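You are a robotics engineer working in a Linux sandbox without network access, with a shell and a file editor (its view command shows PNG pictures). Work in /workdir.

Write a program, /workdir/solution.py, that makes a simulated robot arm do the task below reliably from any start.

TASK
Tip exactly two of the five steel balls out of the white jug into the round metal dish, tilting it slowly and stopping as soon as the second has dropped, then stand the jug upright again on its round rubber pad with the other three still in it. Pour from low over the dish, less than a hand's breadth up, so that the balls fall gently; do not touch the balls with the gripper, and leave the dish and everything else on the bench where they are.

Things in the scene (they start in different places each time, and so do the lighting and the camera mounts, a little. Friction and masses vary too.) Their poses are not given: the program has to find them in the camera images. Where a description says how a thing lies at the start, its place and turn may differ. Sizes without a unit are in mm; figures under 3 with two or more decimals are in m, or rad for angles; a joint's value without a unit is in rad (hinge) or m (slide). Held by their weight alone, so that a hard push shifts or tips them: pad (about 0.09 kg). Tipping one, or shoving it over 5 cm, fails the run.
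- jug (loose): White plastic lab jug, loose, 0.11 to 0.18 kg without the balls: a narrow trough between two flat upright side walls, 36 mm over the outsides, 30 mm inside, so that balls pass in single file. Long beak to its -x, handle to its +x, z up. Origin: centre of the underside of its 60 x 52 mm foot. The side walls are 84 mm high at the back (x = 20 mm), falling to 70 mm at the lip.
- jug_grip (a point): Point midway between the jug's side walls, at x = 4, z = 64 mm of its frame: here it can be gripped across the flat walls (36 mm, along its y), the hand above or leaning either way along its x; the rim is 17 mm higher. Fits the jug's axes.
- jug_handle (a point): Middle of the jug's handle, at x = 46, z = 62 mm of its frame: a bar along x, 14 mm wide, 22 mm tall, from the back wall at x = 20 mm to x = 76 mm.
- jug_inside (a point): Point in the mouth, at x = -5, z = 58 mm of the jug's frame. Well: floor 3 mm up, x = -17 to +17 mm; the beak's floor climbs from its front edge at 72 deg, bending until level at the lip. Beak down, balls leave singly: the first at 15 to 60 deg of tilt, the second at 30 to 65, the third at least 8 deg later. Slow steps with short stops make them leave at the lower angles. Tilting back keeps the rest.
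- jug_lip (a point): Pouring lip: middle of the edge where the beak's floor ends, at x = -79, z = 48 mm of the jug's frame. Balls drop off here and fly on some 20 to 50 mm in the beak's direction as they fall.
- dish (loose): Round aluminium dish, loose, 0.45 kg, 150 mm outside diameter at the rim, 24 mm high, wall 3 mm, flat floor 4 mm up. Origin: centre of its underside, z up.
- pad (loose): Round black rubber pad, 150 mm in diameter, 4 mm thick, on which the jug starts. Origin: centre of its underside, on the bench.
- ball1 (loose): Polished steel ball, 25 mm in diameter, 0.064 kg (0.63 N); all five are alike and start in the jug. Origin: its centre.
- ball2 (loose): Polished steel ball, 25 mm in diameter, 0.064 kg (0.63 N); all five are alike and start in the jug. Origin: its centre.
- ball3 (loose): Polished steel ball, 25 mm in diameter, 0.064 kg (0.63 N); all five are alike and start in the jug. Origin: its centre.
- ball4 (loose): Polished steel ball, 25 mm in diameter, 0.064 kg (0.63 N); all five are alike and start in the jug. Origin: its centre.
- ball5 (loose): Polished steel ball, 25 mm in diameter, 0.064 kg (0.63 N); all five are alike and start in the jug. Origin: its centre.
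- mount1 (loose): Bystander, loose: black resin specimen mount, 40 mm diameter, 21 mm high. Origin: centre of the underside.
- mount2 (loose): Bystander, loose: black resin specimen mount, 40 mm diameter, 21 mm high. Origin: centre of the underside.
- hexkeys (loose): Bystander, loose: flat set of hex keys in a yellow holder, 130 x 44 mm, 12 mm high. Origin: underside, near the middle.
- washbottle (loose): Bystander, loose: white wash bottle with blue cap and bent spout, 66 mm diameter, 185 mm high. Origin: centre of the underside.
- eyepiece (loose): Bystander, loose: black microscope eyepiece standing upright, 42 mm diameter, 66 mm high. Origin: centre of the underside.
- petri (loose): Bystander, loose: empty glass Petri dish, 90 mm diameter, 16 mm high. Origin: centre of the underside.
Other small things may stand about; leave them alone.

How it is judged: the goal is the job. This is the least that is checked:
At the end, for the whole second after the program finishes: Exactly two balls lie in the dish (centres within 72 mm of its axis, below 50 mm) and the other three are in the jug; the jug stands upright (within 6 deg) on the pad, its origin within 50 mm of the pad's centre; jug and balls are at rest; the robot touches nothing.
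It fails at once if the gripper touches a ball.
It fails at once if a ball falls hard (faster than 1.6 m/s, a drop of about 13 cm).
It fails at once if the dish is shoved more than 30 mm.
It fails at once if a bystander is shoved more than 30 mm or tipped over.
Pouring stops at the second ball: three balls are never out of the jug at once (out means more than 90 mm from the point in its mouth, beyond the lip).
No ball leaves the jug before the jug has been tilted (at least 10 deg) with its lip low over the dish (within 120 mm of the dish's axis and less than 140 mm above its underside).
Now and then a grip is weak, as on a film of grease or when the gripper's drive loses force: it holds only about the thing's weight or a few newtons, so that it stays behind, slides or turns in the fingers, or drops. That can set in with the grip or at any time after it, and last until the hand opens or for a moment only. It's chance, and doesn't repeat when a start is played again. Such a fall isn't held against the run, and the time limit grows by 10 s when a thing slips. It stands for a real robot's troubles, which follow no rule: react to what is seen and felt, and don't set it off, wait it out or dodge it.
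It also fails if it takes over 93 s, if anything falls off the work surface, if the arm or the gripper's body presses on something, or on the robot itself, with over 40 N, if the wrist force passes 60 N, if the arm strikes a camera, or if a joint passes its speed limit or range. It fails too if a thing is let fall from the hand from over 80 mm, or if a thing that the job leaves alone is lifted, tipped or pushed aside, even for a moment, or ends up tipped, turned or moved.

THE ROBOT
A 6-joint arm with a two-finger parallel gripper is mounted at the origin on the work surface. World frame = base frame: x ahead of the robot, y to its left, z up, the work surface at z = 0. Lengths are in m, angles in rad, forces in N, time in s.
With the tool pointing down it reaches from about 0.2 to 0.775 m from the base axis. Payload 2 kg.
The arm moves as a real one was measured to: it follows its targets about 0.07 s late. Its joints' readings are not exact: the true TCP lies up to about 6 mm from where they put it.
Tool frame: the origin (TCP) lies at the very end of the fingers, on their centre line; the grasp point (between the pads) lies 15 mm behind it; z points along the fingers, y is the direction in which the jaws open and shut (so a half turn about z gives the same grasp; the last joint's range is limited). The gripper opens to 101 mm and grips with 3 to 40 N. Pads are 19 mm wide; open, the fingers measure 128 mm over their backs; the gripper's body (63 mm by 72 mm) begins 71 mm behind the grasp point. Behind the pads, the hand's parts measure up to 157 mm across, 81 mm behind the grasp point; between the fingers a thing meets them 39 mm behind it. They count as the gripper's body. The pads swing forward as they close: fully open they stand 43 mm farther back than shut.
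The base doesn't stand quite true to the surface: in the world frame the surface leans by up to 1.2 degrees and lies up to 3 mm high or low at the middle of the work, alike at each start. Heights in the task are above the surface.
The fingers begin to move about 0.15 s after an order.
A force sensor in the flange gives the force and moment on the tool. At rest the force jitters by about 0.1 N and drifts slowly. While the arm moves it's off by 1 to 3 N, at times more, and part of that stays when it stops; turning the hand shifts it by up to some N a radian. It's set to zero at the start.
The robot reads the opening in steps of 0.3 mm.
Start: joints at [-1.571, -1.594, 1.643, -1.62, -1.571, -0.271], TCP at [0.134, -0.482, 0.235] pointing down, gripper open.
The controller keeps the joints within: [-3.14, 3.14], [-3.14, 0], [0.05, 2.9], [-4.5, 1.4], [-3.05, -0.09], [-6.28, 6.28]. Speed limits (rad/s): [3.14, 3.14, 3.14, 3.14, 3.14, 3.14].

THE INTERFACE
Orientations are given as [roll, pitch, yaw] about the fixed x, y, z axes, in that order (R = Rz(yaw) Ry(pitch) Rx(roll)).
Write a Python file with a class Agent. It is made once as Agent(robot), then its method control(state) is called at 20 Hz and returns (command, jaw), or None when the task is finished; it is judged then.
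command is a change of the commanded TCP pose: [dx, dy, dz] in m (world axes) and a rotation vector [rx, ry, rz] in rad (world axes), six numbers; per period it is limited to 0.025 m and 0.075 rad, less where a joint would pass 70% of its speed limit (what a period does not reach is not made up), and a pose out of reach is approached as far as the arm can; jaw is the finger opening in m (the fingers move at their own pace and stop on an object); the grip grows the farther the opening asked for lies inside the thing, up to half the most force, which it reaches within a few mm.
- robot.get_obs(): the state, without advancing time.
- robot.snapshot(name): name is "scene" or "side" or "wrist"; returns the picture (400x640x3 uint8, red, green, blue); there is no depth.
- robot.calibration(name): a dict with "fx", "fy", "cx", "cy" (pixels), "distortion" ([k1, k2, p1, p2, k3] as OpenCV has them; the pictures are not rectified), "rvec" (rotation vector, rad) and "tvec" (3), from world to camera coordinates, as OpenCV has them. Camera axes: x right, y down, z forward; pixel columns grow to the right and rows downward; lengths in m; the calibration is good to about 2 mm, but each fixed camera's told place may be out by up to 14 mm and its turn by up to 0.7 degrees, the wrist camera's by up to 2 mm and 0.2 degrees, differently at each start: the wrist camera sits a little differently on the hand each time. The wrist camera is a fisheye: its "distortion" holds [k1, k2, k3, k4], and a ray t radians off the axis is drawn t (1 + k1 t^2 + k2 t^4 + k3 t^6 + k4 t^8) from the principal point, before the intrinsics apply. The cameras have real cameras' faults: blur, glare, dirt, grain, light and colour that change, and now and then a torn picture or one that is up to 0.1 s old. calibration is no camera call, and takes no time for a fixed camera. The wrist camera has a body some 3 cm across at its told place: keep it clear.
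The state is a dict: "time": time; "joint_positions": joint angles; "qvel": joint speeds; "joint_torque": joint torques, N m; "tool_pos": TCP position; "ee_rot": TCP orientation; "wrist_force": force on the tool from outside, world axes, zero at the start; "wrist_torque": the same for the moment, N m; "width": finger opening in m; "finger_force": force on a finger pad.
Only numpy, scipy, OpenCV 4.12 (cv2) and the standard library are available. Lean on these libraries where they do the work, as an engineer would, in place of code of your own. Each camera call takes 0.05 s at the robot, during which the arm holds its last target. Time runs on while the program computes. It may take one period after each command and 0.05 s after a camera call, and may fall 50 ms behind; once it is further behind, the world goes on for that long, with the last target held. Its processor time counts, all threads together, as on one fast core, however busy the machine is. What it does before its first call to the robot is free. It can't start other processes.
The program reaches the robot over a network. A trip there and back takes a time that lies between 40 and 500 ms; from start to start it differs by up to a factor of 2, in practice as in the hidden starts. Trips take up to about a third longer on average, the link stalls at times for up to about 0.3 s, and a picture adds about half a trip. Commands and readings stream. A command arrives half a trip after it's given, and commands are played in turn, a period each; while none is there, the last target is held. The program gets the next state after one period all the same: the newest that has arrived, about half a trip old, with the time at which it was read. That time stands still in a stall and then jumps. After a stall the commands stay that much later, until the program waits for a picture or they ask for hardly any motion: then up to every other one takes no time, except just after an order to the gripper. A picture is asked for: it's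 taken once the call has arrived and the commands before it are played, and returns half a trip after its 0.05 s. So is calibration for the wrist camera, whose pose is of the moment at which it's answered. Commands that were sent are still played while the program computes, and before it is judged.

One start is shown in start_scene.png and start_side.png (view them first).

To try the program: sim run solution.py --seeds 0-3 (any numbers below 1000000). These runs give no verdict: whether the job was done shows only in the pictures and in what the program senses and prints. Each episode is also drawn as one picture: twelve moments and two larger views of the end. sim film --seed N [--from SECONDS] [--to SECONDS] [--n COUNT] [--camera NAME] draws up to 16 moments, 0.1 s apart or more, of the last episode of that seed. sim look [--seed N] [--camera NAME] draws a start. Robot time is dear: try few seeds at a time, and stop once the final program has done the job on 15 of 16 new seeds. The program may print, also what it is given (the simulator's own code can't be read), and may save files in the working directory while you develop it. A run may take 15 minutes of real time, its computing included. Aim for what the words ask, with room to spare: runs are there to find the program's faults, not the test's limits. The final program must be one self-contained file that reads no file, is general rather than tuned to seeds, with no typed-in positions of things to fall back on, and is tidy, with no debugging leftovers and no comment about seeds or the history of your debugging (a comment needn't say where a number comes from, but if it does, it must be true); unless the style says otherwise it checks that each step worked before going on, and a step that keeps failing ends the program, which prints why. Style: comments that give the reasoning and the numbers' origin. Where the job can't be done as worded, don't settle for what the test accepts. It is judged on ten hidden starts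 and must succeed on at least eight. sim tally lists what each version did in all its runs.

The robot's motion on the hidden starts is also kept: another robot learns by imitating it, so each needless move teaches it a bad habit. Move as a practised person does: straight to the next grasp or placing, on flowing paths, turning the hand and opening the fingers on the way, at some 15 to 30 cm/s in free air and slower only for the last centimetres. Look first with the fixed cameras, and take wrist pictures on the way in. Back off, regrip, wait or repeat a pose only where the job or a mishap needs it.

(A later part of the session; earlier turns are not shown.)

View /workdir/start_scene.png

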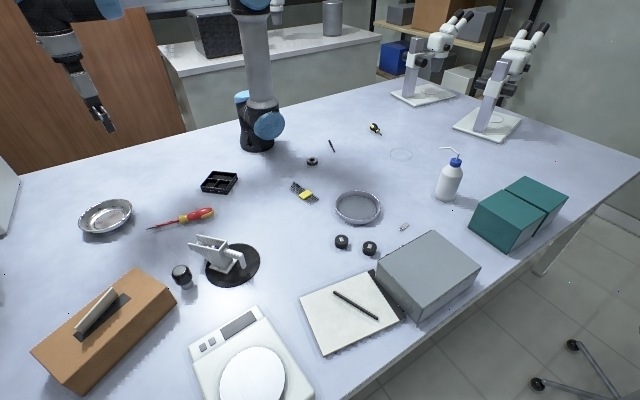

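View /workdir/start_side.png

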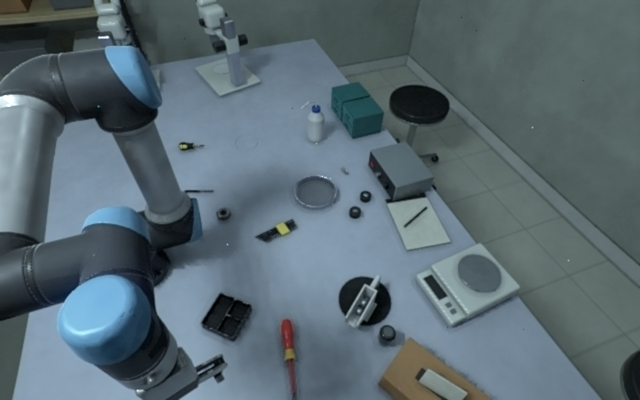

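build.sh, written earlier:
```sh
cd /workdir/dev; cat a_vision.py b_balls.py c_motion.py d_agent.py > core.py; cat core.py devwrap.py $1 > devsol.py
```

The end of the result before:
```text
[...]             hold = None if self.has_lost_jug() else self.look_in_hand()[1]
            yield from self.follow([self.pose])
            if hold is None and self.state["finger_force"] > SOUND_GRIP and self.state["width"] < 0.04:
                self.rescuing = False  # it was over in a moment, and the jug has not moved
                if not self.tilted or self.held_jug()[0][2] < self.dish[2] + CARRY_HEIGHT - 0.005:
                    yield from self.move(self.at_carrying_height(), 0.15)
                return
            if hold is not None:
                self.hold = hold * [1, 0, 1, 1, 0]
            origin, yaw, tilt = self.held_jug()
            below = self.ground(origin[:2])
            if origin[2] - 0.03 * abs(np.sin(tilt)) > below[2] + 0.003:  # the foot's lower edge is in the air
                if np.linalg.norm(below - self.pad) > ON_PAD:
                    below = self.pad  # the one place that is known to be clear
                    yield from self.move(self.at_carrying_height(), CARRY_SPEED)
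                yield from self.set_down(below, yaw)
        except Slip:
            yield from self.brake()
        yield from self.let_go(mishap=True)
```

```bash
cd /workdir; bash dev/build.sh; wc -l dev/*.py | tail -40; sed -n 1,420p dev/core.py
```

```bash
cd /workdir; sed -n 421,800p dev/core.py
```

```bash
cd /workdir; sed -n '801,$p' dev/core.py
```

```text
   997 dev/devsol.py
    33 dev/devwrap.py
     9 dev/dishv.py
     9 dev/ends.py
    54 dev/exp_agent.py
     5 dev/inj.py
    17 dev/lib.py
    11 dev/mkinj.py
    31 dev/mot.py
    21 dev/p1.py
    48 dev/p2.py
    21 dev/plot.py
    12 dev/probe0.py
   173 dev/probe1.py
   270 dev/probe2.py
   270 dev/probe3.py
   486 dev/probe4.py
    12 dev/shake.py
    10 dev/strip.py
    13 dev/t1.py
    13 dev/t10.py
    12 dev/t11.py
    16 dev/t12.py
    17 dev/t13.py
    17 dev/t14.py
    20 dev/t15.py
    19 dev/t16.py
    15 dev/t17.py
    43 dev/t2.py
    21 dev/t3.py
    17 dev/t4.py
    46 dev/t5.py
    20 dev/t6.py
    47 dev/t7.py
    21 dev/t8.py
    19 dev/t9.py
   121 dev/vis.py
    69 dev/vis2.py
   347 dev/visall.py
  5330 total
"""Pours exactly two of five balls from the jug into the dish and stands the jug back on its pad.

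1. The fixed cameras find the pad, the jug on it, the dish and the wash bottle, to about 15 mm.
2. A wrist picture on the way in refines the jug's pose, and the hand grasps it across its walls
   with the camera on the beak's side, where it looks into the trough.
3. Low over the dish the jug is tilted in small steps until the camera sees three balls left in it.
4. The jug is righted, the count is checked, and it is set down on the pad by feel.
A weak grip is felt in the finger force or seen in the picture; the jug is then put down, or found
where it fell, and grasped afresh.
"""
import copy

import cv2
import numpy as np
from scipy.ndimage import uniform_filter1d
from scipy.optimize import least_squares
from scipy.spatial.transform import Rotation

cv2.setNumThreads(1)  # all threads' time is counted, so more of them gain nothing

# ---------------------------------------------------------------- shapes (m, from the task's text)

DISC_R = 0.075  # pad and dish alike
PAD_SEEN_R = 0.074  # the pad's outline as the wrist camera draws it, measured from several heights
PAD_TOP = 0.004
DISH_FLOOR, DISH_RIM = 0.004, 0.024
BALL_R = 0.0125
LIP = np.array([-0.079, 0.0, 0.048])
# The beak's floor climbs from (-17, 3) at 72 deg and is level at (-79, 48): an arc of a circle.
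ARC_R = 0.062 / np.sin(np.radians(72))
ARC_CENTRE = LIP - [0, 0, ARC_R]
CIRCLE = np.array([(np.cos(a), np.sin(a), 0) for a in np.radians(np.arange(0, 360, 5))])


class Failure(Exception):
    """A step went wrong in a way that cannot be mended."""


def rot(axis, angle):
    return Rotation.from_euler(axis, angle).as_matrix()


def frame(yaw, tilt):
    """Axes of a jug whose handle points along yaw and whose beak is tipped down by tilt."""
    return Rotation.from_euler("ZY", np.stack([yaw, -tilt], -1)).as_matrix()


def rim_height(x):
    """Height of the side walls at x, both in mm."""
    return 84 + (x - 20) * 14 / 99


def jug_solids():
    """The jug's outside as convex pieces of 8 corners, the foot last. The foot's thickness and
    the leg that hangs from the handle's end are read off the pictures."""
    def box(x0, x1, half, z0, z1):
        return [(x, y, z) for x in (x0, x1) for y in (-half, half) for z in (z0, z1)]

    cuts = [(-79, 45), (-62, 42), (-47, 36), (-33, 25), (-20, 2), (20, 0)]  # along the arc's underside
    slabs = [[(x, y, z) for x, low in pair for y in (-18, 18) for z in (low, rim_height(x))]
             for pair in zip(cuts, cuts[1:])]
    return np.array(slabs + [box(20, 76, 7, 51, 73), box(64, 76, 7, 20, 51), box(-30, 30, 26, 0, 5)]) / 1000


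def jug_edges():
    """Points on the edges that are seen from above, each with the direction of its darker side.
    The rim is a bright bead; its width and ends were fitted to wrist pictures."""
    rows = []

    def line(start, end, darker, count):
        rows.extend(np.r_[p, darker] for p in np.linspace(start, end, count) / 1000)

    # The short cross edges alone fix the jug along its length, so they are sampled densely.
    for side in (-1, 1):
        for y, out in ((18.8, 1), (14.2, -1)):
            line((-76, side * y, rim_height(-76)), (12, side * y, rim_height(12)), (0, side * out, 0), 14)
        line((-81.4, side * 16, 70), (-81.4, side * 17, 70), (-1, 0, 0), 5)
        line((22.6, side * 9, 84), (22.6, side * 16, 84), (1, 0, 0), 5)
        line((30, side * 7, 69), (68, side * 7, 69), (0, side, 0), 8)
        line((-27, side * 26, 3), (27, side * 26, 3), (0, side, 0), 6)
        for end in (-1, 1):
            line((end * 30, side * 10, 3), (end * 30, side * 24, 3), (end, 0, 0), 8)
    line((17.3, -12, 84), (17.3, 12, 84), (-1, 0, 0), 8)
    line((75.2, -3, 69), (75.2, 3, 69), (1, 0, 0), 6)
    line((-80, -10, 48), (-80, 10, 48), (-1, 0, 0), 6)
    return np.hsplit(np.array(rows), 2)


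SOLIDS = jug_solids()
EDGE_AT, EDGE_DARK = jug_edges()
ON_FOOT = EDGE_AT[:, 2] < 0.01
ON_TROUGH = (EDGE_AT[:, 0] < 0.025) & ~ON_FOOT  # all that the hand leaves in sight when it holds the jug


class View:
    """A picture and the camera that took it."""

    def __init__(self, image, calibration):
        self.image = image
        c = calibration
        self.K = np.array([[c["fx"], 0, c["cx"]], [0, c["fy"], c["cy"]], [0, 0, 1.0]])
        self.distortion = np.asarray(c["distortion"], float)
        self.R = Rotation.from_rotvec(c["rvec"]).as_matrix()
        self.eye = -self.R.T @ c["tvec"]
        # Log brightness makes contrasts independent of the lighting's strength.
        grey = cv2.cvtColor(image, cv2.COLOR_RGB2GRAY).astype(np.float32)
        self.log = np.log(cv2.GaussianBlur(grey, (0, 0), 0.7) + 10)

    def project(self, points):
        points = np.asarray(points, float)
        local = ((points - self.eye) @ self.R.T).reshape(-1, 1, 3)
        lens = cv2.fisheye if len(self.distortion) == 4 else cv2
        uv = lens.projectPoints(local, np.zeros(3), np.zeros(3), self.K, self.distortion)[0]
        return uv.reshape(points.shape[:-1] + (2,))

    def sample(self, uv, image=None):
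        """The log brightness (or another image) at a 2-D array of pixel positions."""
        return cv2.remap(self.log if image is None else image, uv.astype(np.float32), None,
                         cv2.INTER_LINEAR, borderMode=cv2.BORDER_REPLICATE)


# ---------------------------------------------------------------- the fixed cameras

CELL = 0.003  # about a pixel of a fixed camera
GRID = np.stack(np.meshgrid(np.arange(320) * CELL + 0.03, np.arange(432) * CELL - 0.648, indexing="ij"), -1)
REACH = 0.8


def plan_view(view, z, image=None):
    """The picture as a map of the bench in front of the robot, true for things at height z."""
    coarse = cv2.resize(GRID, None, fx=1 / 8, fy=1 / 8, interpolation=cv2.INTER_AREA)
    uv = view.project(np.dstack([coarse, np.full(coarse.shape[:2], z)]))
    return view.sample(cv2.resize(uv.astype(np.float32), GRID.shape[1::-1]), image)


def slopes(image):
    """Gradient as a complex number: real down the rows, imaginary along them."""
    return (cv2.Sobel(image, -1, 0, 1) + 1j * cv2.Sobel(image, -1, 1, 0)) / 8


def ring_match(field, radius, width, order):
    """How well a field of directions points away from each pixel, on a ring (in pixels) round it.
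    Order 1 minds the sign; order 2, for doubled angles, does not; order 0 is a plain mean."""
    n = int(radius + 2 * width) + 1
    rows, cols = np.mgrid[-n:n + 1, -n:n + 1]
    weight = np.exp(-0.5 * ((np.hypot(rows, cols) - radius) / width) ** 2)
    kernel = weight / weight.sum() * np.exp(1j * order * np.arctan2(cols, rows))
    return sum(cv2.filter2D(np.float32(part(field)), -1, part(kernel)) for part in (np.real, np.imag))


def pad_map(view):
    """High where a round outline of the pad's size has a dark inside."""
    plan = plan_view(view, PAD_TOP)
    slope = slopes(plan)
    outline = ring_match(slope / (abs(slope) + 0.03), DISC_R / CELL, 0.7, 1)
    dark = np.clip((cv2.blur(plan, (91, 91)) - plan) / 0.2, 0, 1)
    return 0.8 * outline + 0.2 * ring_match(dark, 0.06 / CELL, 2, 0)


def dish_map(view):
    """High where a rim of the dish's size lies, be it darker or brighter than the bench, and
    its inside is not black."""
    plan = plan_view(view, DISH_RIM)
    slope = slopes(plan)
    rim = ring_match(slope ** 2 / (abs(slope) ** 2 + 0.02 ** 2), (DISC_R - 0.0015) / CELL, 1, 2)
    black = np.clip((cv2.blur(plan, (91, 91)) - plan - 0.35) / 0.3, 0, 1)
    return rim - 0.2 * ring_match(black, 0.025 / CELL, 4, 0)


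def cap_map(view):
    """High where something is bluer than the bench at the height of the wash bottle's cap."""
    red, green, blue = cv2.split(np.log(cv2.GaussianBlur(view.image, (0, 0), 1).astype(np.float32) + 10))
    plan = plan_view(view, 0.14, blue - np.maximum(red, green))
    return cv2.blur(plan - np.median(plan), (5, 5))


def common_peaks(maps, avoid=None, reach=REACH):
    """Places within reach where both cameras' maps peak, best first: (score, place in each map).
    The cameras' calibration errors let the two places differ by up to some 4 cm."""
    slack = cv2.getStructuringElement(cv2.MORPH_ELLIPSE, (17, 17))
    joint = np.minimum(*[cv2.dilate(m, slack) for m in maps])
    joint[np.linalg.norm(GRID, axis=2) > reach] = -1
    if avoid is not None:
        joint[np.linalg.norm(GRID - avoid, axis=2) < 2 * DISC_R - 0.02] = -1
    for _ in range(3):
        away = np.linalg.norm(GRID - GRID.reshape(-1, 2)[joint.argmax()], axis=2)
        near = away < 0.03
        yield joint.max(), np.array([GRID[near][m[near].argmax()] for m in maps])
        joint[away < 0.1] = -1


def match_jug(views, pads):
    """Finds the jug on the pad: (score up to 1, offset from the pad's centre, yaw).
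    White on white shows badly, so the main cue is the piece of the pad that the jug hides."""
    yaws = np.radians(np.arange(0, 360, 8))
    offsets = np.stack(np.meshgrid(*[np.arange(-0.032, 0.033, 0.002)] * 2, [0.0]), -1).reshape(-1, 3)
    half, margin = 60, 16  # pixels: the cut-out round the pad, and how far the jug may shift in it
    rim = EDGE_AT[ON_TROUGH]
    total = np.zeros((len(yaws), len(offsets)))
    for view, pad in zip(views, pads):
        centre = np.append(pad, PAD_TOP)
        corner = np.round(view.project(centre)) - half
        cut = view.sample(np.dstack(np.mgrid[:2 * half, :2 * half][::-1]) + corner)

        def paint(hulls):
            mask = np.zeros((4 * half, 4 * half), np.float32)
            for uv in (view.project(hulls) - corner) * 2 + 0.5:
                cv2.fillConvexPoly(mask, cv2.convexHull(np.round(uv * 16).astype(np.int32)), 1, shift=4)
            return cv2.resize(mask, cut.shape, interpolation=cv2.INTER_AREA)

        disc = paint([centre + (DISC_R - 0.005) * CIRCLE]) > 0.9
        black, white = np.percentile(cut[disc], [20, 88])
        hidden = (np.clip((cut - black) / max(white - black, 0.15) * 3 - 1.4, -1, 1) * disc).astype(np.float32)
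        ridge = np.tanh(np.maximum(cut - cv2.GaussianBlur(cut, (0, 0), 2), 0) / 0.06)
        shifts = view.project(centre + offsets) - view.project(centre)
        for i, yaw in enumerate(yaws):
            R = rot("z", yaw)
            outline = paint(centre + SOLIDS @ R.T)[margin:-margin, margin:-margin]
            agree = cv2.matchTemplate(hidden, outline, cv2.TM_CCORR) / max(np.maximum(hidden, 0).sum(), 50)
            total[i] += 0.35 * view.sample(shifts[None] + margin, agree)[0]
            total[i] += 0.15 * view.sample(view.project(centre + rim @ R.T) - corner + shifts[:, None], ridge).mean(1)
    i, j = np.unravel_index(total.argmax(), total.shape)
    return total[i, j], offsets[j], yaws[i]


def survey(views):
    """Rough places of everything, or None if the jug or the dish is not clearly seen."""
    for _, pads in common_peaks([pad_map(v) for v in views]):
        score, offset, yaw = match_jug(views, pads)
        if score > 0.62:  # jugs score 0.7 to 0.9, other round or dark things below 0.55
            break
    else:
        return None
    pad = np.append(pads.mean(0), PAD_TOP)
    score, dishes = next(common_peaks([dish_map(v) for v in views], avoid=pad[:2]))
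    if score < 0.5:
        return None
    # In haze the cap may stand out no more than other things; keeping off those too costs little.
    caps = list(common_peaks([cap_map(v) for v in views], reach=1.0))
    bottles = np.array([places.mean(0) for score, places in caps if score >= caps[0][0] - 0.4 * abs(caps[0][0])])
    return pad, pad + offset, yaw, np.append(dishes.mean(0), 0), bottles


# ---------------------------------------------------------------- the wrist camera

def edge_search(view, points, darker, radius, cell, gap, ridge=False):
    """Slides model edges over a level grid: (best mean contrast across them, up to 1; that shift).
    With ridge, the model is of bright lines instead of edges."""
    shifts = np.stack(np.meshgrid(*[np.arange(-radius, radius + 1e-6, cell)] * 2, [0.0]), -1).reshape(-1, 3)
    uv = view.project(points)
    per_metre = np.stack([(view.project(points + d) - view.project(points - d)) / 0.02 for d in np.eye(3) * 0.01])
    moved = uv + np.tensordot(shifts, per_metre, 1)
    across = view.project(points + gap * darker) - uv
    behind, ahead = view.sample(moved - across), view.sample(moved + across)
    contrast = view.sample(moved) - (behind + ahead) / 2 if ridge else behind - ahead
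    score = np.tanh(contrast / 0.15).mean(1)
    return score.max(), shifts[score.argmax()]


def edge_fit(view, model, start, spread, reaches):
    """Fits the parameters of model(x) -> (edge points, their darker sides) to the nearest edges,
    sought within ever smaller reaches (pixels). spread says how far each may plausibly move.
    Returns the parameters and the share of the points that lie on an edge."""
    x = start = np.asarray(start, float)
    for reach in reaches:
        points, darker = model(x)
        uv = view.project(points)
        normal = view.project(points + 0.001 * darker) - uv
        normal /= np.linalg.norm(normal, axis=1, keepdims=True)
        steps = np.arange(-reach - 1, reach + 1.01, 0.25)
        profile = view.sample(uv[:, None] + steps[:, None] * normal[:, None])
        before, after, steps = profile[:, :-8], profile[:, 8:], steps[4:-4]
        best = ((np.exp(before) - np.exp(after)) * (1 - 0.5 * (steps / reach) ** 2)).argmax(1)
        weight = np.clip((before - after)[np.arange(len(uv)), best] / 0.06, 0, 1)
        found = uv + steps[best, None] * normal

        def misfit(x):
            return ((view.project(model(x)[0]) - found) * normal).sum(1)

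        x = least_squares(lambda x: np.r_[weight * misfit(x), 0.3 * (x - start) / spread], x,
                          x_scale=spread, loss="cauchy", f_scale=reach / 4, max_nfev=6).x
    return x, np.mean((weight > 0.4) & (abs(misfit(x)) < 1.5))


def locate_pad(view, guess):
    """The centre of the pad's top (its size gives the height), or None."""
    _, shift = edge_search(view, guess + PAD_SEEN_R * CIRCLE, -CIRCLE, 0.04, 0.002, 0.003)
    pad, share = edge_fit(view, lambda x: (x + PAD_SEEN_R * CIRCLE, -CIRCLE), guess + shift, [0.01] * 3, (8, 4, 2.5))
    return pad if share > 0.5 else None


def jug_model(view, near):
    """The edge model of a standing jug (x, y, z, yaw), without the bits of the foot that the
    rest hides from this view when it stands near the given pose."""
    R = rot("z", near[3])
    hulls = [cv2.convexHull(uv.astype(np.float32)) for uv in view.project(near[:3] + SOLIDS[:-1] @ R.T)]
    shown = ~ON_FOOT
    shown[ON_FOOT] = [all(cv2.pointPolygonTest(hull, tuple(uv), True) < -3 for hull in hulls)
                      for uv in view.project(near[:3] + EDGE_AT[ON_FOOT] @ R.T)]

    def model(x):
        R = rot("z", x[3])
        return x[:3] + EDGE_AT[shown] @ R.T, EDGE_DARK[shown] @ R.T

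    return model


def locate_jug(view, guess, yaw, wide):
    """The standing jug's (x, y, z, yaw) and the share of its edges found. It is sought within 2 cm
    and 18 deg of the guess; if wide, within 6 cm and 36 deg."""
    tiles = guess + np.mgrid[-1:2, -1:2, :1].reshape(3, -1).T * 0.042 if wide else [guess]
    tries = []
    for tile in tiles:
        model = jug_model(view, np.append(tile, yaw))
        for a in yaw + np.radians(np.arange(-36, 37, 4) if wide else np.arange(-18, 19, 3)):
            score, shift = edge_search(view, *model(np.append(tile, a)), 0.021, 0.0015, 0.0015)
            tries.append((score, np.append(tile + shift, a)))
    best = max(tries, key=lambda t: t[0])[1]
    return edge_fit(view, jug_model(view, best), best, [0.01, 0.01, 0.005, 0.1], (4, 2.5))


def held_axes(hold):
    """Axes and origin of the jug in the hand's frame. A hold is the grasp point in the jug's frame,
    the jug's tilt relative to the hand, and a small yaw."""
    R = frame(hold[4], hold[3])
    return R, -R @ hold[:3]


def locate_held(view, hold, reaches=(6, 2.5)):
    """Refines a hold from a view given in the hand's frame: (hold, share of the edges found)."""
    def model(x):
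        R, origin = held_axes(x)
        return origin + EDGE_AT[ON_TROUGH] @ R.T, EDGE_DARK[ON_TROUGH] @ R.T

    return edge_fit(view, model, hold, [0.003, 0.003, 0.003, 0.03, 0.02], reaches)


def search_held(view, hold, pitch):
    """Like locate_held, for a jug that may have slid far between the fingers of a hand at this
    pitch, or have swung from its tilt towards hanging upright."""
    slides = np.mgrid[-16:17:2.0, :1, -6:40:3.0].reshape(3, -1).T / 1000 + [GRASP[0], hold[1], GRASP[2]]
    best = (-1, hold)
    for lean in np.arange(-pitch - 0.2, max(hold[3], -pitch) + 0.21, 0.1):
        R = frame(hold[4], lean)
        points = (EDGE_AT[ON_TROUGH] - slides[:, None]) @ R.T
        uv = view.project(points)
        middle = points[len(points) // 2]
        across = view.project(middle + 0.0015 * EDGE_DARK[ON_TROUGH] @ R.T) - view.project(middle)
        score = np.tanh((view.sample(uv - across) - view.sample(uv + across)) / 0.15).mean(1)
        if score.max() > best[0]:
            best = (score.max(), np.r_[slides[score.argmax()], lean, hold[4]])
    return locate_held(view, best[1])


def locate_dish(view, guess):
    """The dish's origin, from its shining rim, sought near a guess; or None. The bench leans,
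    so the height is sought too."""
    rim = [0, 0, DISH_RIM] + (DISC_R - 0.002) * CIRCLE
    shown = view.project(guess + rim)[:, 1] > 10  # the far side may be above the picture's top
    tries = []
    for start in guess + np.outer(np.arange(-0.009, 0.01, 0.003), [0, 0, 1]):
        score, shift = edge_search(view, start + rim[shown], CIRCLE[shown], 0.024, 0.001, 0.003, ridge=True)
        tries.append((score, start + shift))
    score, dish = max(tries, key=lambda t: t[0])
    return dish if score > 0.3 else None


AROUND = CIRCLE[::2, :2]  # directions in the picture; the jug's beak is at -y and its back at +y


def outline_support(view, centres):
    """Balls at the given centres: their pixel centres and radii, and the evidence (0 to 1) at each
    point of their outlines. Polished steel mirrors anything, so either side may be the brighter;
    what tells is a sharp edge that follows the circle for 50 deg. Slow shading is filtered out."""
    uv = view.project(centres)
    radius = view.K[0, 0] * BALL_R / np.linalg.norm(centres - view.eye, axis=1)
    slope = slopes(view.log)
    slope = np.dstack([slope.imag, slope.real]).astype(np.float32)
    slope = view.sample(uv[:, None] + radius[:, None, None] * AROUND, slope - cv2.GaussianBlur(slope, (0, 0), 2.5))
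    radial = abs(uniform_filter1d((slope * AROUND).sum(2), 5, mode="wrap"))
    sideways = uniform_filter1d(abs(slope[..., 0] * AROUND[:, 1] - slope[..., 1] * AROUND[:, 0]), 5, mode="wrap")
    return uv, radius, radial / (radial + 2 * sideways + 0.004)


def ball_places():
    """(x, z) where a ball can rest in the jug: on the beak's floor, or in or over the well."""
    slope = np.radians(np.arange(20, 66, 1.0))
    floor = ARC_CENTRE[::2] + (ARC_R + BALL_R) * np.c_[np.sin(slope), np.cos(slope)]
    pile = np.mgrid[-21:7.1:1.0, 15:62:4.0].reshape(2, -1).T / 1000
    return np.vstack([floor, pile[np.linalg.norm(pile - ARC_CENTRE[::2], axis=1) > ARC_R + BALL_R + 0.002]])


BALL_PLACES = ball_places()


def pile_evidence(view, hold):
    """How much better the picture is explained by more than three balls than by three.

    From above, three balls show as two, with the third hidden beneath them in the well. Four or
    five show as a row of three that either spans the well and the foot of the beak or has its
    middle ball riding on top. So the best such row of three is compared with the best pair."""
    R, origin = held_axes(hold)
    x, z = BALL_PLACES.T
    across = np.linspace(-0.003, 0.003, 7)  # the trough is 5 mm wider than a ball
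    centres = np.stack(np.broadcast_arrays(x[:, None], across, z[:, None]), -1).reshape(-1, 3)
    uv, radius, support = outline_support(view, origin + centres @ R.T)
    # Empty places reach a support of up to 0.3; left and right, the walls mimic an outline.
    weight = 0.3 + abs(AROUND[:, 1])
    gain = ((support - 0.3) * weight / weight.sum()).reshape(len(x), len(across), -1)
    gain = gain[np.arange(len(x)), gain.sum(2).argmax(1)]
    row, radius = uv[3::7, 1], radius[3::7]

    # For neighbours i (in front) and j: what the lower one loses where the upper one covers it.
    apart = np.maximum(row[None] - row[:, None], 1)
    cover = (apart ** 2 + radius[:, None] ** 2 - (radius[None] + 1) ** 2) / (2 * apart * radius[:, None])
    front_loss = (gain[:, None] * (AROUND[:, 1] > cover[..., None])).sum(2)
    cover = (apart ** 2 + radius[None] ** 2 - (radius[:, None] + 1) ** 2) / (2 * apart * radius[None])
    rear_loss = (gain[None] * (-AROUND[:, 1] > cover[..., None])).sum(2)
    distance = np.hypot(x[None] - x[:, None], z[None] - z[:, None])
    possible = (x[None] - x[:, None] > 0.008) & (distance > 0.0225) & (distance < 0.032)
```

```text
    link = np.where(possible, -np.where(z[:, None] < z[None], front_loss, rear_loss), -np.inf)

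    own = gain.sum(1)
    with_front, with_rear = own[:, None] + link, link + own[None]
    pair = (with_front + own[None]).max()
    middle = (x > -0.0205) & (x < -0.0075)
    raised = z > 0.025  # the rear one lies on the hidden ball; this also rules out the well's square floor
    spanning = with_front[x < -0.0315].max(0) + own + with_rear[:, raised & (x > -0.0005)].max(1)
    riding = with_front[x < -0.02].max(0) + own + with_rear[:, raised & (x > -0.0025)].max(1)
    return max(spanning[middle & raised].max(), riding[middle & (z > 0.05)].max()) - pair


def balls_in_dish(view, dish, jug_outline):
    """How many balls the view shows in the dish; the beak may hide others."""
    places = np.mgrid[-66:67:1.2, -66:67:1.2, :1].reshape(3, -1).T / 1000
    places = places[np.linalg.norm(places, axis=1) < 0.066] + dish + [0, 0, DISH_FLOOR + BALL_R]
    uv, radius, support = outline_support(view, places)
    clear = np.pad(np.ones(np.subtract(view.log.shape, 4), np.float32), 2)
    cv2.fillConvexPoly(clear, cv2.convexHull(jug_outline.astype(np.int32)), 0)
    shown = view.sample(uv[:, None] + radius[:, None, None] * AROUND, clear)
    score = (support * shown).sum(1) / np.maximum(shown.sum(1), 0.75 * len(AROUND))
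    count = 0
    while score.max() > 0.43:  # an empty dish scores up to 0.39
        score[np.linalg.norm(places - places[score.argmax()], axis=1) < 1.7 * BALL_R] = 0
        count += 1
    return count


def pile_pattern(view, hold):
    """The inside of the trough, rid of brightness and contrast, for telling whether balls have moved."""
    R, origin = held_axes(hold)
    x, y = np.mgrid[-60:16:0.5, -11:11:0.5] / 1000
    patch = view.sample(view.project(origin + np.dstack([x, y, np.full_like(x, 0.045)]) @ R.T))
    patch = np.tanh((cv2.GaussianBlur(patch, (0, 0), 1.5) - cv2.GaussianBlur(patch, (0, 0), 5)) / 0.04)
    return ((patch - patch.mean()) / np.linalg.norm(patch - patch.mean())).ravel()


# ---------------------------------------------------------------- poses and paths
#
# A pose is [x, y, z, yaw, pitch] of the grasp point. The hand's frame is frame(yaw, pitch): like
# the jug's, with z up the wrist and the camera on its -x side, where it looks into the beak.

DT = 0.05
TOOL_IN_HAND = np.diag([-1.0, 1.0, -1.0])
TCP_AHEAD = 0.015
SPEED = 0.28  # m/s at most, with an empty hand
CARRY_SPEED = 0.2
# Grasping 10 mm ahead of the given grip point puts the fingers over the centre of gravity of jug
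# and balls: should the grip weaken, the jug hangs upright instead of swinging its beak down.
GRASP = np.array([-0.006, 0.0, 0.063])
CARRY_HEIGHT = 0.04  # of the foot: clears the dish (24 mm) and the mounts (21 mm), yet is a short fall
LIP_HEIGHT = 0.048  # clears the balls that lie in the dish (29 mm); they land at about 1 m/s
LIP_SHORT = 0.03  # the lip stays this far short of the dish's centre, as the balls fly on 20 to 50 mm
MAX_TILT = np.radians(68)  # the second ball is out by 65 deg
HOVER = 0.08  # back along the fingers; the wrist camera sees the whole jug and pad from here
OPEN, SHUT = 0.066, 0.02  # 15 mm of room on each side of the jug; far enough inside it for the full grip


def wrap(angle):
    return (angle + np.pi) % (2 * np.pi) - np.pi


def along_hand(pose, distance):
    """The pose moved back along the fingers."""
    return pose + np.r_[frame(*pose[3:])[:, 2] * distance, 0, 0]


def holding(origin, yaw, tilt, hold):
    """The hand's pose that puts a jug, held by hold, at origin, yaw and tilt."""
    return np.r_[origin + frame(yaw, tilt) @ hold[:3], yaw, tilt - hold[3]]


def pouring(dish, yaw, tilt, hold):
    """The hand's pose for a tilt: the lip stays over one spot of the dish, as low as it may."""
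    R = frame(yaw, tilt)
    foot_front = np.array([-0.03, 0, 0])
    height = max(LIP_HEIGHT, CARRY_HEIGHT + (R @ (LIP - foot_front))[2])
    return holding(dish + rot("z", yaw) @ [LIP_SHORT, 0, height] - R @ LIP, yaw, tilt, hold)


def arm_angles(pose):
    """Base and elbow angle. The start's joints and TCP fit a UR5e (published link lengths) whose
    wrist axes cross 318 mm behind the grasp point."""
    up = frame(*pose[3:])[:, 2]
    wrist = pose[:3] + 0.318 * up
    base = np.arctan2(wrist[1], wrist[0]) - np.arcsin(min(0.1333 / np.hypot(*wrist[:2]), 1))
    side = np.array([-np.sin(base), np.cos(base), 0])
    out = np.cross(side, up)
    span = wrist - 0.0997 * out / np.linalg.norm(out) - 0.1333 * side - [0, 0, 0.1625]
    return base, np.arccos(np.clip((span @ span - 0.425 ** 2 - 0.3922 ** 2) / (2 * 0.425 * 0.3922), -1, 1))


# Balls (x, y, z, radius in the hand's frame) that cover the open fingers, body, wrist and camera.
HAND_BALLS = np.array([(0, s * 0.04, 0.01, 0.02) for s in (-1, 1)] + [(0, s * 0.05, 0.06, 0.028) for s in (-1, 1)]
                      + [(0, 0, z, 0.045) for z in (0.1, 0.14, 0.18, 0.22)] + [(-0.087, -0.019, 0.159, 0.03)])


def awkwardness(pose, bottles):
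    """Zero for a pose with the elbow well within its range and the hand 2 cm clear of the wash
    bottle; otherwise of the order of 1 per 0.1 rad or 5 mm that are lacking."""
    elbow = arm_angles(pose)[1]
    centres = pose[:3] + HAND_BALLS[:, :3] @ frame(*pose[3:]).T
    apart = np.linalg.norm(centres[:, None, :2] - bottles, axis=2).min(1)
    body = np.hypot(np.maximum(apart - 0.033, 0), np.maximum(centres[:, 2] - 0.15, 0))
    spout = np.hypot(np.maximum(apart - 0.06, 0), np.maximum(abs(centres[:, 2] - 0.17) - 0.015, 0))  # any side
    room = (np.minimum(body, spout) - HAND_BALLS[:, 3]).min()
    return max(0.4 - elbow, elbow - 2.45, 0) / 0.1 + max(0.02 - room, 0) / 0.005


def choose_lean(jug, yaw, bottles):
    """Leaning back over the handle saves the wrist that much of the tilt and lets the camera look
    straight into the jug; less is taken where the bottle or the reach demands it."""
    def cost(lean):
        pose = holding(jug, yaw, 0, np.r_[GRASP, lean])
        return awkwardness(pose, bottles) + awkwardness(along_hand(pose, HOVER), bottles) - 3 * lean

    return min(np.radians([30, 20, 10, 0]), key=cost)


def choose_pouring_yaw(dish, pad, yaw, hold, bottles):
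    """The least turn that keeps the jug on the pad's side of the dish. That is the ground it has come
    over; beyond the dish and towards the end of the arm's reach, taller things stand."""
    def cost(a):
        handle_end = dish + rot("z", a) @ [0.19, 0, 0]
        poses = [pouring(dish, a, t, hold) for t in np.linspace(0, MAX_TILT, 4)]
        return (abs(a - yaw) + max(np.hypot(*handle_end[:2]) - 0.72, 0) / 0.01
                + max(awkwardness(p, bottles) for p in poses))

    to_pad = np.arctan2(*(pad - dish)[1::-1])
    turns = wrap(to_pad - yaw) + np.radians(np.arange(-50, 51, 5))
    return min(yaw + turns, key=cost)


def choose_placing_yaw(pad, yaw, hold, bottles):
    """The jug goes back turned as it is, unless the hand would then come near the bottle."""
    def cost(a):
        pose = holding(pad, a, 0, hold)
        return abs(a - yaw) + awkwardness(pose, bottles) + awkwardness(along_hand(pose, HOVER), bottles)

    return min(yaw + np.radians(np.arange(-90, 91, 10)), key=cost)


def ease(seconds):
    """Progress from 0 to 1, a value per period, with smooth ramps of up to 0.6 s at both ends."""
    count = max(int(np.ceil(seconds / DT)), 1)
    t = (np.arange(count) + 0.5) / count * seconds
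    speed = np.sin(np.pi / 2 * np.minimum(np.minimum(t, seconds - t) / min(0.6, seconds / 2), 1)) ** 2
    return np.cumsum(speed) / speed.sum()


def duration(start, end, speed):
    """Time for an eased move. The last joint makes the hand's turn and undoes the base's, and is
    kept to 1.5 rad/s on average, well below the controller's 2.2."""
    turn = end[3] - start[3]
    wrist_turn = turn - (arm_angles(end)[0] - arm_angles(start)[0])
    cruise = max(np.linalg.norm(end[:3] - start[:3]) / speed, abs(turn) / 1.2, abs(wrist_turn) / 1.5,
                 abs(end[4] - start[4]) / 0.7)
    return cruise + 0.6 if cruise > 0.6 else max(2 * np.sqrt(0.6 * cruise), 0.2)


def blend(start, *legs):
    """Poses, one per period, along legs (change of pose, begin, seconds). Legs that overlap in time
    add up, which rounds the corners between them."""
    legs = [(change, round(begin / DT), ease(seconds)) for change, begin, seconds in legs]
    count = max(first + len(progress) for _, first, progress in legs)
    return start + sum(np.outer(np.r_[np.zeros(first), progress, np.ones(count - first - len(progress))], change)
                       for change, first, progress in legs)


# ---------------------------------------------------------------- the job

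# (up to this tilt, step) in deg. No ball leaves before 15 deg and the second not before 30; from
# there on, steps of 1 deg use little of the 8 deg that part the second ball from the third.
TILT_STEPS = ((1, 14), (27, 2), (37.5, 1), (180, 2.5))
# As measured, the pile gives way at 35 to 39 deg and the third ball leaves from 44 deg on. A pile
# wedged beyond that would go all at once, so it is only nudged to the higher tilts: by the time the
# first two balls are clear, the jug is back by up to NUDGE, though not below EASED.
JAMMED, EASED, NUDGE = np.radians([39.5, 37, 9])
LARGE_PILE = 0.05  # pile_evidence is 0.07 to 0.3 for five balls, and mostly well below zero for three
SAME_PILE = 0.75  # a still pile's patterns correlate by 0.8 or more from step to step
BALL_WEIGHT = 0.63
SOUND_GRIP = 12  # N; a sound grip reads about 20, a weak one 7 or less
LOST_WIDTH = 0.031  # the jug is 36 mm wide
ON_PAD = 0.035  # from the pad's centre: the whole foot is then on it


class Slip(Exception):
    """The grip has weakened, or the jug has moved in it."""


class Agent:
    """The job is written as generators that yield one (command, jaw) per period."""

    def __init__(self, robot):
        self.robot = robot
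        self.jaw = OPEN
        self.hold = None  # how the jug was grasped; None while it stands free
        self.seen = None  # the same as the wrist camera sees it, with the error of its mounting
        self.edge_share = 0  # how much of the held jug's edges the last picture showed
        self.rescuing = False  # the grip is known to be poor and the jug is being put down
        self.refined = self.tilted = self.poured = self.too_many = False
        self.job = self.run()

    def control(self, state):
        self.state = state
        try:
            return next(self.job, None)
        except Failure as reason:
            print(f"Giving up at {state['time']:.1f} s: {reason}")
            return None

    def run(self):
        self.look_around()
        for _ in range(8):
            try:
                if self.hold is None:
                    yield from self.pick()
                if not self.poured:
                    yield from self.pour()
                if self.poured:
                    yield from self.set_down(self.pad, choose_placing_yaw(self.pad, self.pose[3], self.hold, self.bottles))
                    yield from self.let_go(mishap=False)
            except Slip as reason:
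                print(f"Slip at {self.state['time']:.1f} s: {reason}")
                yield from self.recover()
            if self.poured and self.hold is None and np.linalg.norm(self.jug - self.pad) < ON_PAD:
                if self.too_many:
                    raise Failure("the jug is back on its pad, but more than two balls lie in the dish")
                print(f"Done at {self.state['time']:.1f} s: the jug stands on its pad")
                return
        raise Failure("too many slips or fresh starts")

    # ---- moving

    def command(self, pose):
        """One period's step to a pose."""
        tool = frame(*pose[3:]) @ TOOL_IN_HAND
        tcp = pose[:3] + TCP_AHEAD * tool[:, 2]
        step = np.r_[tcp - self.tcp, Rotation.from_matrix(tool @ self.tool.T).as_rotvec()]
        self.rate, self.pose, self.tcp, self.tool = pose - self.pose, pose, tcp, tool
        return step, self.jaw

    def follow(self, poses):
        """Steps through poses, feeling the grip all the while."""
        for pose in poses:
            if self.hold is not None:
                if self.has_lost_jug():
                    raise Slip("the fingers have lost the jug")
                if self.state["finger_force"] < SOUND_GRIP and not self.rescuing:
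                    raise Slip(f"the grip fell to {self.state['finger_force']:.0f} N")
            yield self.command(pose)

    def has_lost_jug(self):
        return self.state["width"] < LOST_WIDTH or self.state["finger_force"] < 0.5

    def move(self, pose, speed):
        yield from self.follow(blend(self.pose, (pose - self.pose, 0, duration(self.pose, pose, speed))))

    def brake(self):
        rate = self.rate
        for share in (0.7, 0.4, 0.15, 0):
            yield self.command(self.pose + rate * share)

    def wait_for(self, done, seconds):
        """Holds still until done() or the time is up; returns done()."""
        for _ in range(round(seconds / DT)):
            if done():
                break
            yield from self.follow([self.pose])
        return done()

    def start_from_measured_pose(self):
        self.tcp = np.array(self.state["tool_pos"])
        self.tool = Rotation.from_euler("xyz", self.state["ee_rot"]).as_matrix()
        hand = self.tool @ TOOL_IN_HAND
        self.pose = np.r_[self.tcp - TCP_AHEAD * self.tool[:, 2],
                          np.arctan2(-hand[0, 1], hand[1, 1]), np.arctan2(hand[2, 0], hand[2, 2])]

    def arrive(self):
        """Lets the arm catch up with its target. The controller does not make up what it had to cut
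        from a step, so if the arm stays short, it is led the rest of the way."""
        target = self.pose
        for _ in range(3):
            if (yield from self.wait_for(lambda: np.linalg.norm(self.state["tool_pos"] - self.tcp) < 0.001, 1.5)):
                return
            self.start_from_measured_pose()
            self.pose[3] = target[3] + wrap(self.pose[3] - target[3])
            yield from self.move(target, 0.1)
        raise Failure("the arm does not reach its target")

    # ---- looking

    def look_around(self):
        """Finds things with the fixed cameras and notes how the wrist camera sits on the hand."""
        self.start_from_measured_pose()
        wrist = self.robot.calibration("wrist")
        R = Rotation.from_rotvec(wrist["rvec"])
        self.wrist = dict(wrist, rvec=(R * Rotation.from_matrix(frame(*self.pose[3:]))).as_rotvec(),
                          tvec=R.apply(self.pose[:3]) + wrist["tvec"])
        for _ in range(4):  # a picture may be torn
            found = survey([View(self.robot.snapshot(n), self.robot.calibration(n)) for n in ("scene", "side")])
            if found:
                self.pad, self.jug, self.jug_yaw, self.dish, self.bottles = found
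                return
        raise Failure("the fixed cameras do not show the dish, and the jug on its pad")

    def look(self):
        """A wrist picture, as a view in the hand's frame."""
        return View(self.robot.snapshot("wrist"), self.wrist)

    def in_world(self, view):
        """The same view in the world's frame; true once the arm has reached its target."""
        view, hand = copy.copy(view), frame(*self.pose[3:])
        view.R, view.eye = view.R @ hand.T, self.pose[:3] + hand @ view.eye
        return view

    def find_jug(self, expected):
        """Updates the standing jug's pose from the hover, and the first time all other places too.
        In glare only the part of the jug that lies against the pad shows; that will do for a jug
        that is expected where it is found, while any other is sought more widely."""
        for attempt in range(4):
            view = self.in_world(self.look())
            pad = None if self.refined else locate_pad(view, self.pad)
            guess = self.jug if pad is None else self.jug + pad - self.pad
            found, share = locate_jug(view, guess, self.jug_yaw, wide=False)
            if share < 0.6 and not (expected and attempt > 0 and share > 0.35):
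                if attempt == 0:
                    continue
                found, share = locate_jug(view, guess, self.jug_yaw, wide=True)
                if share < 0.45:
                    continue
            if not self.refined:  # the fixed cameras' error is much the same for all that they saw
                error = found[:3] - self.jug if pad is None else pad - self.pad
                self.pad, self.dish, self.bottles = self.pad + error, self.dish + error, self.bottles + error[:2]
                self.refined = True
            self.jug, self.jug_yaw = self.ground(found[:2]), found[3]
            return
        raise Failure("the wrist camera finds no upright jug")

    def ground(self, xy):
        """The point of the pad or the bench at xy. The bench leans, so its height is taken from the
        pad and the dish, each the more the nearer it is."""
        to_pad, to_dish = (np.linalg.norm(xy - thing[:2]) for thing in (self.pad, self.dish))
        if to_pad < DISC_R:
            return np.append(xy, self.pad[2])
        return np.append(xy, np.average([self.pad[2] - PAD_TOP, self.dish[2]], weights=[to_dish, to_pad]))

    def look_in_hand(self):
        """A wrist picture, and the new hold if it shows that the jug has moved in the hand, else None.
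        Edges come and go with the light, so a new hold must explain clearly more of them than the old."""
        view = self.look()
        _, as_before = locate_held(view, self.seen, reaches=(2.5,))
        hold, share = locate_held(view, self.seen)
        if share < self.edge_share - 0.15:
            far_hold, far_share = search_held(view, self.seen, self.pose[4])
            if far_share > share + 0.1:
                hold, share = far_hold, far_share
        # 6 mm and 8 deg are well beyond what the camera's mounting and the fit account for.
        moved = np.linalg.norm((hold - self.hold)[[0, 2]]) > 0.006 or abs(hold[3] - self.hold[3]) > np.radians(8)
        if moved and share > as_before + 0.1:
            return view, hold
        if not moved and share > as_before + 0.03:
            self.seen = hold
        self.edge_share = share
        return view, None

    def checked_look(self):
        """A wrist picture of the jug, sitting as it was grasped. Grease need not show in the finger
        force, so this is checked by eye; twice if in doubt, as a picture may be torn."""
        for _ in range(2):
            view, moved_to = self.look_in_hand()
            if moved_to is None:
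                return view
        raise Slip("the jug has moved between the fingers")

    def two_are_out(self, view):
        """Judged at the dish, where the camera sees into both it and the jug."""
        R, origin = held_axes(self.seen)
        beak = view.project(origin + SOLIDS[:5].reshape(-1, 3) @ R.T)
        in_dish = balls_in_dish(self.in_world(view), self.dish, beak)
```

```text
        large = pile_evidence(view, self.seen) > (LARGE_PILE if in_dish else 0)  # an empty dish speaks for a full jug
        print(f"{in_dish} in sight in the dish; {'more than' if large else 'no more than'} three seen in the jug")
        self.too_many = in_dish > 2
        return in_dish >= 2 or not large

    # ---- the steps

    def held_jug(self):
        """Origin, yaw and tilt of the jug in the hand."""
        yaw, tilt = self.pose[3], self.pose[4] + self.hold[3]
        return self.pose[:3] - frame(yaw, tilt) @ self.hold[:3], yaw, tilt

    def pick(self):
        """Goes to the hover, looks, grasps the jug and lifts it to carrying height."""
        hold = np.r_[GRASP, choose_lean(self.jug, self.jug_yaw, self.bottles), 0]
        self.jug_yaw = self.pose[3] + wrap(self.jug_yaw - self.pose[3])
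        if not self.refined:  # later picks begin at the hover, having just looked
            yield from self.move(along_hand(holding(self.jug, self.jug_yaw, 0, hold), HOVER), SPEED)
            yield from self.arrive()
            self.find_jug(expected=True)

        # In along the fingers; whatever the picture has corrected is made up before they reach the rim.
        grasp = holding(self.jug, self.jug_yaw, 0, hold)
        hover = along_hand(grasp, HOVER)
        aligning = duration(self.pose, hover, 0.15)
        path = blend(self.pose, (hover - self.pose, 0, aligning), (grasp - hover, max(aligning - 0.45, 0), 1.0))
        yield from self.follow(path[:-2])
        self.jaw = SHUT  # early, as the fingers start 0.15 s late
        yield from self.follow(path[-2:])
        gripped = yield from self.wait_for(lambda: self.state["finger_force"] > SOUND_GRIP, 1.2)
        self.hold, self.seen, self.edge_share = hold, hold, 0.85
        if not gripped or abs(self.state["width"] - 0.036) > 0.004:
            raise Slip("no sound grip across the jug's walls")
        yield from self.move(self.at_carrying_height(), 0.15)
        self.checked_look()

    def at_carrying_height(self):
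        """The pose that has the jug upright over where it is, ready to be carried."""
        origin, yaw, _ = self.held_jug()
        return holding(np.append(origin[:2], self.dish[2] + CARRY_HEIGHT), yaw, 0, self.hold)

    def pour(self):
        """Carries the jug to the dish, pours and rights it. Also takes up a pour that a slip broke off."""
        _, yaw, tilt = self.held_jug()
        if np.linalg.norm(pouring(self.dish, yaw, tilt, self.hold) - self.pose) > 0.01:
            yaw, tilt = choose_pouring_yaw(self.dish, self.pad, yaw, self.hold, self.bottles), 0
            target = pouring(self.dish, yaw, 0, self.hold)
            change, seconds = target - self.pose, duration(self.pose, target, CARRY_SPEED)
            turn = change * [0, 0, 0, 1, 0]  # begun late, once the handle is clear of what stands round the pad
            yield from self.follow(blend(self.pose, (change - turn, 0, seconds), (turn, 0.2, seconds)))
        view = self.checked_look()
        if not self.tilted:
            # The fixed cameras' estimate is good to about 15 mm, which will do if the rim does not shine.
            dish = locate_dish(self.in_world(view), self.dish)
            self.dish = self.dish if dish is None else dish
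        self.poured = self.tilted and self.two_are_out(view)
        if not self.poured:
            yield from self.tilt_until_three_are_left(tilt, view)
        if self.held_jug()[2] > 0.01:
            yield from self.tilt_to(0, 1.4)
            self.poured = self.two_are_out(self.checked_look())

    def tilt_until_three_are_left(self, tilt, view):
        """Tilts in small steps with a picture after each. The balls mostly jam until two leave within
        0.2 s, too fast to count in passing, and the force wanders by most of a ball's weight; so
        whenever the pile stirs, the hand stops until it is still again, and the rest are counted."""
        self.tilted = True
        pile, evidence = pile_pattern(view, self.seen), [LARGE_PILE]
        while tilt < MAX_TILT:
            before, force = pile, self.robot.get_obs()["wrist_force"][2]
            step = next(size for limit, size in TILT_STEPS if np.degrees(tilt) < limit)
            tilt += np.radians(step)
            if tilt < JAMMED:
                yield from self.tilt_to(tilt, max(0.2, step / 10))
            else:
                yield from self.tilt_to(tilt, 0.35)
                yield from self.tilt_to(max(EASED, tilt - NUDGE), 0.35)
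            for _ in range(6):
                view = self.checked_look()
                last, pile = pile, pile_pattern(view, self.seen)
                evidence.append(pile_evidence(view, self.seen))
                if pile @ last > SAME_PILE:
                    break
                yield from self.follow([self.pose])
            # Stopping too soon can be mended and a third ball cannot, so after a stir, going on takes
            # a pile that looks at least half as clearly large as it has done in this light, and less
            # than a ball and a half of weight lost.
            if pile @ before < SAME_PILE:
                lost = self.robot.get_obs()["wrist_force"][2] - force
                if np.mean(evidence[-2:]) < max(LARGE_PILE, np.median(evidence) / 2) or lost > 1.5 * BALL_WEIGHT:
                    return
            elif max(evidence[-2:]) < -LARGE_PILE:
                return
        yield from self.tilt_to(0, 2.0)
        yield from self.set_down(self.pad, self.pose[3])
        yield from self.let_go(mishap=False)
        raise Failure("two balls were not seen to leave, though the jug was tilted all the way")

    def tilt_to(self, tilt, seconds):
        """Tilts about the lip, and on the way makes up any offset from the pouring pose."""
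        _, yaw, start = self.held_jug()
        offset = self.pose - pouring(self.dish, yaw, start, self.hold)
        yield from self.follow([pouring(self.dish, yaw, start + (tilt - start) * u, self.hold) + offset * (1 - u)
                                for u in ease(seconds)])

    def set_down(self, place, yaw):
        """Carries the jug to a place and lowers it until it is felt to stand."""
        above = holding(place + [0, 0, 0.004], yaw, 0, self.hold)
        down = (above - self.pose) * [0, 0, 1, 0, 0]
        seconds = duration(self.pose, above - down, CARRY_SPEED)
        path = blend(self.pose, (above - down - self.pose, 0, seconds), (down, max(seconds - 0.35, 0), 0.8))
        # The contact is stiff (some 15 N/mm) and is felt 0.15 s late, so the last 4 mm, and up to 4 more,
        # go at 6 mm/s and never more than 2 mm ahead of the readings, should the link stall.
        creep = above - np.outer(np.arange(1, 28), [0, 0, 0.0003, 0, 0])
        in_air = []
        for pose in np.vstack([path, creep]):
            if pose[2] < above[2] - 1e-6:
                yield from self.wait_for(lambda: self.state["tool_pos"][2] - self.tcp[2] < 0.002, 0.5)
            force = self.state["wrist_force"][2]
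            if pose[2] > above[2] + 0.003 or not in_air:
                in_air.append(force)
            elif force - np.median(in_air[-6:]) > 4:  # more than the sensor wanders, about the jug's weight
                yield from self.follow([self.pose + [0, 0, self.state["tool_pos"][2] - self.tcp[2], 0, 0]])
                return
            yield from self.follow([pose])

    def let_go(self, mishap):
        """Opens, backs out to the hover and sees where the jug stands."""
        origin, self.jug_yaw, _ = self.held_jug()
        self.jug = self.ground(origin[:2])
        lean = choose_lean(self.jug, self.jug_yaw, self.bottles) if mishap else self.hold[3]
        self.hold, self.jaw, self.rescuing = None, OPEN, False
        if not (yield from self.wait_for(lambda: self.state["width"] > 0.045, 1.5)):
            raise Failure("the fingers do not open")
        yield from self.move(along_hand(holding(self.jug, self.jug_yaw, 0, np.r_[GRASP, lean]), HOVER), SPEED)
        yield from self.arrive()
        self.find_jug(expected=not mishap)

    def recover(self):
        """Stops, sees what has become of the jug, and leaves it either soundly held or standing free.
        A jug that falls from carrying height mostly lands upright beneath the hand."""
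        self.rescuing = True
        yield from self.brake()
        try:
            self.edge_share = 1  # makes the look search widely
            hold = None if self.has_lost_jug() else self.look_in_hand()[1]
            yield from self.follow([self.pose])
            if hold is None and self.state["finger_force"] > SOUND_GRIP and self.state["width"] < 0.04:
                self.rescuing = False  # it was over in a moment, and the jug has not moved
                if not self.tilted or self.held_jug()[0][2] < self.dish[2] + CARRY_HEIGHT - 0.005:
                    yield from self.move(self.at_carrying_height(), 0.15)
                return
            if hold is not None:
                self.hold = hold * [1, 0, 1, 1, 0]
            origin, yaw, tilt = self.held_jug()
            below = self.ground(origin[:2])
            if origin[2] - 0.03 * abs(np.sin(tilt)) > below[2] + 0.003:  # the foot's lower edge is in the air
                if np.linalg.norm(below - self.pad) > ON_PAD:
                    below = self.pad  # the one place that is known to be clear
                    yield from self.move(self.at_carrying_height(), CARRY_SPEED)
                yield from self.set_down(below, yaw)
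        except Slip:
            yield from self.brake()
        yield from self.let_go(mishap=True)
```

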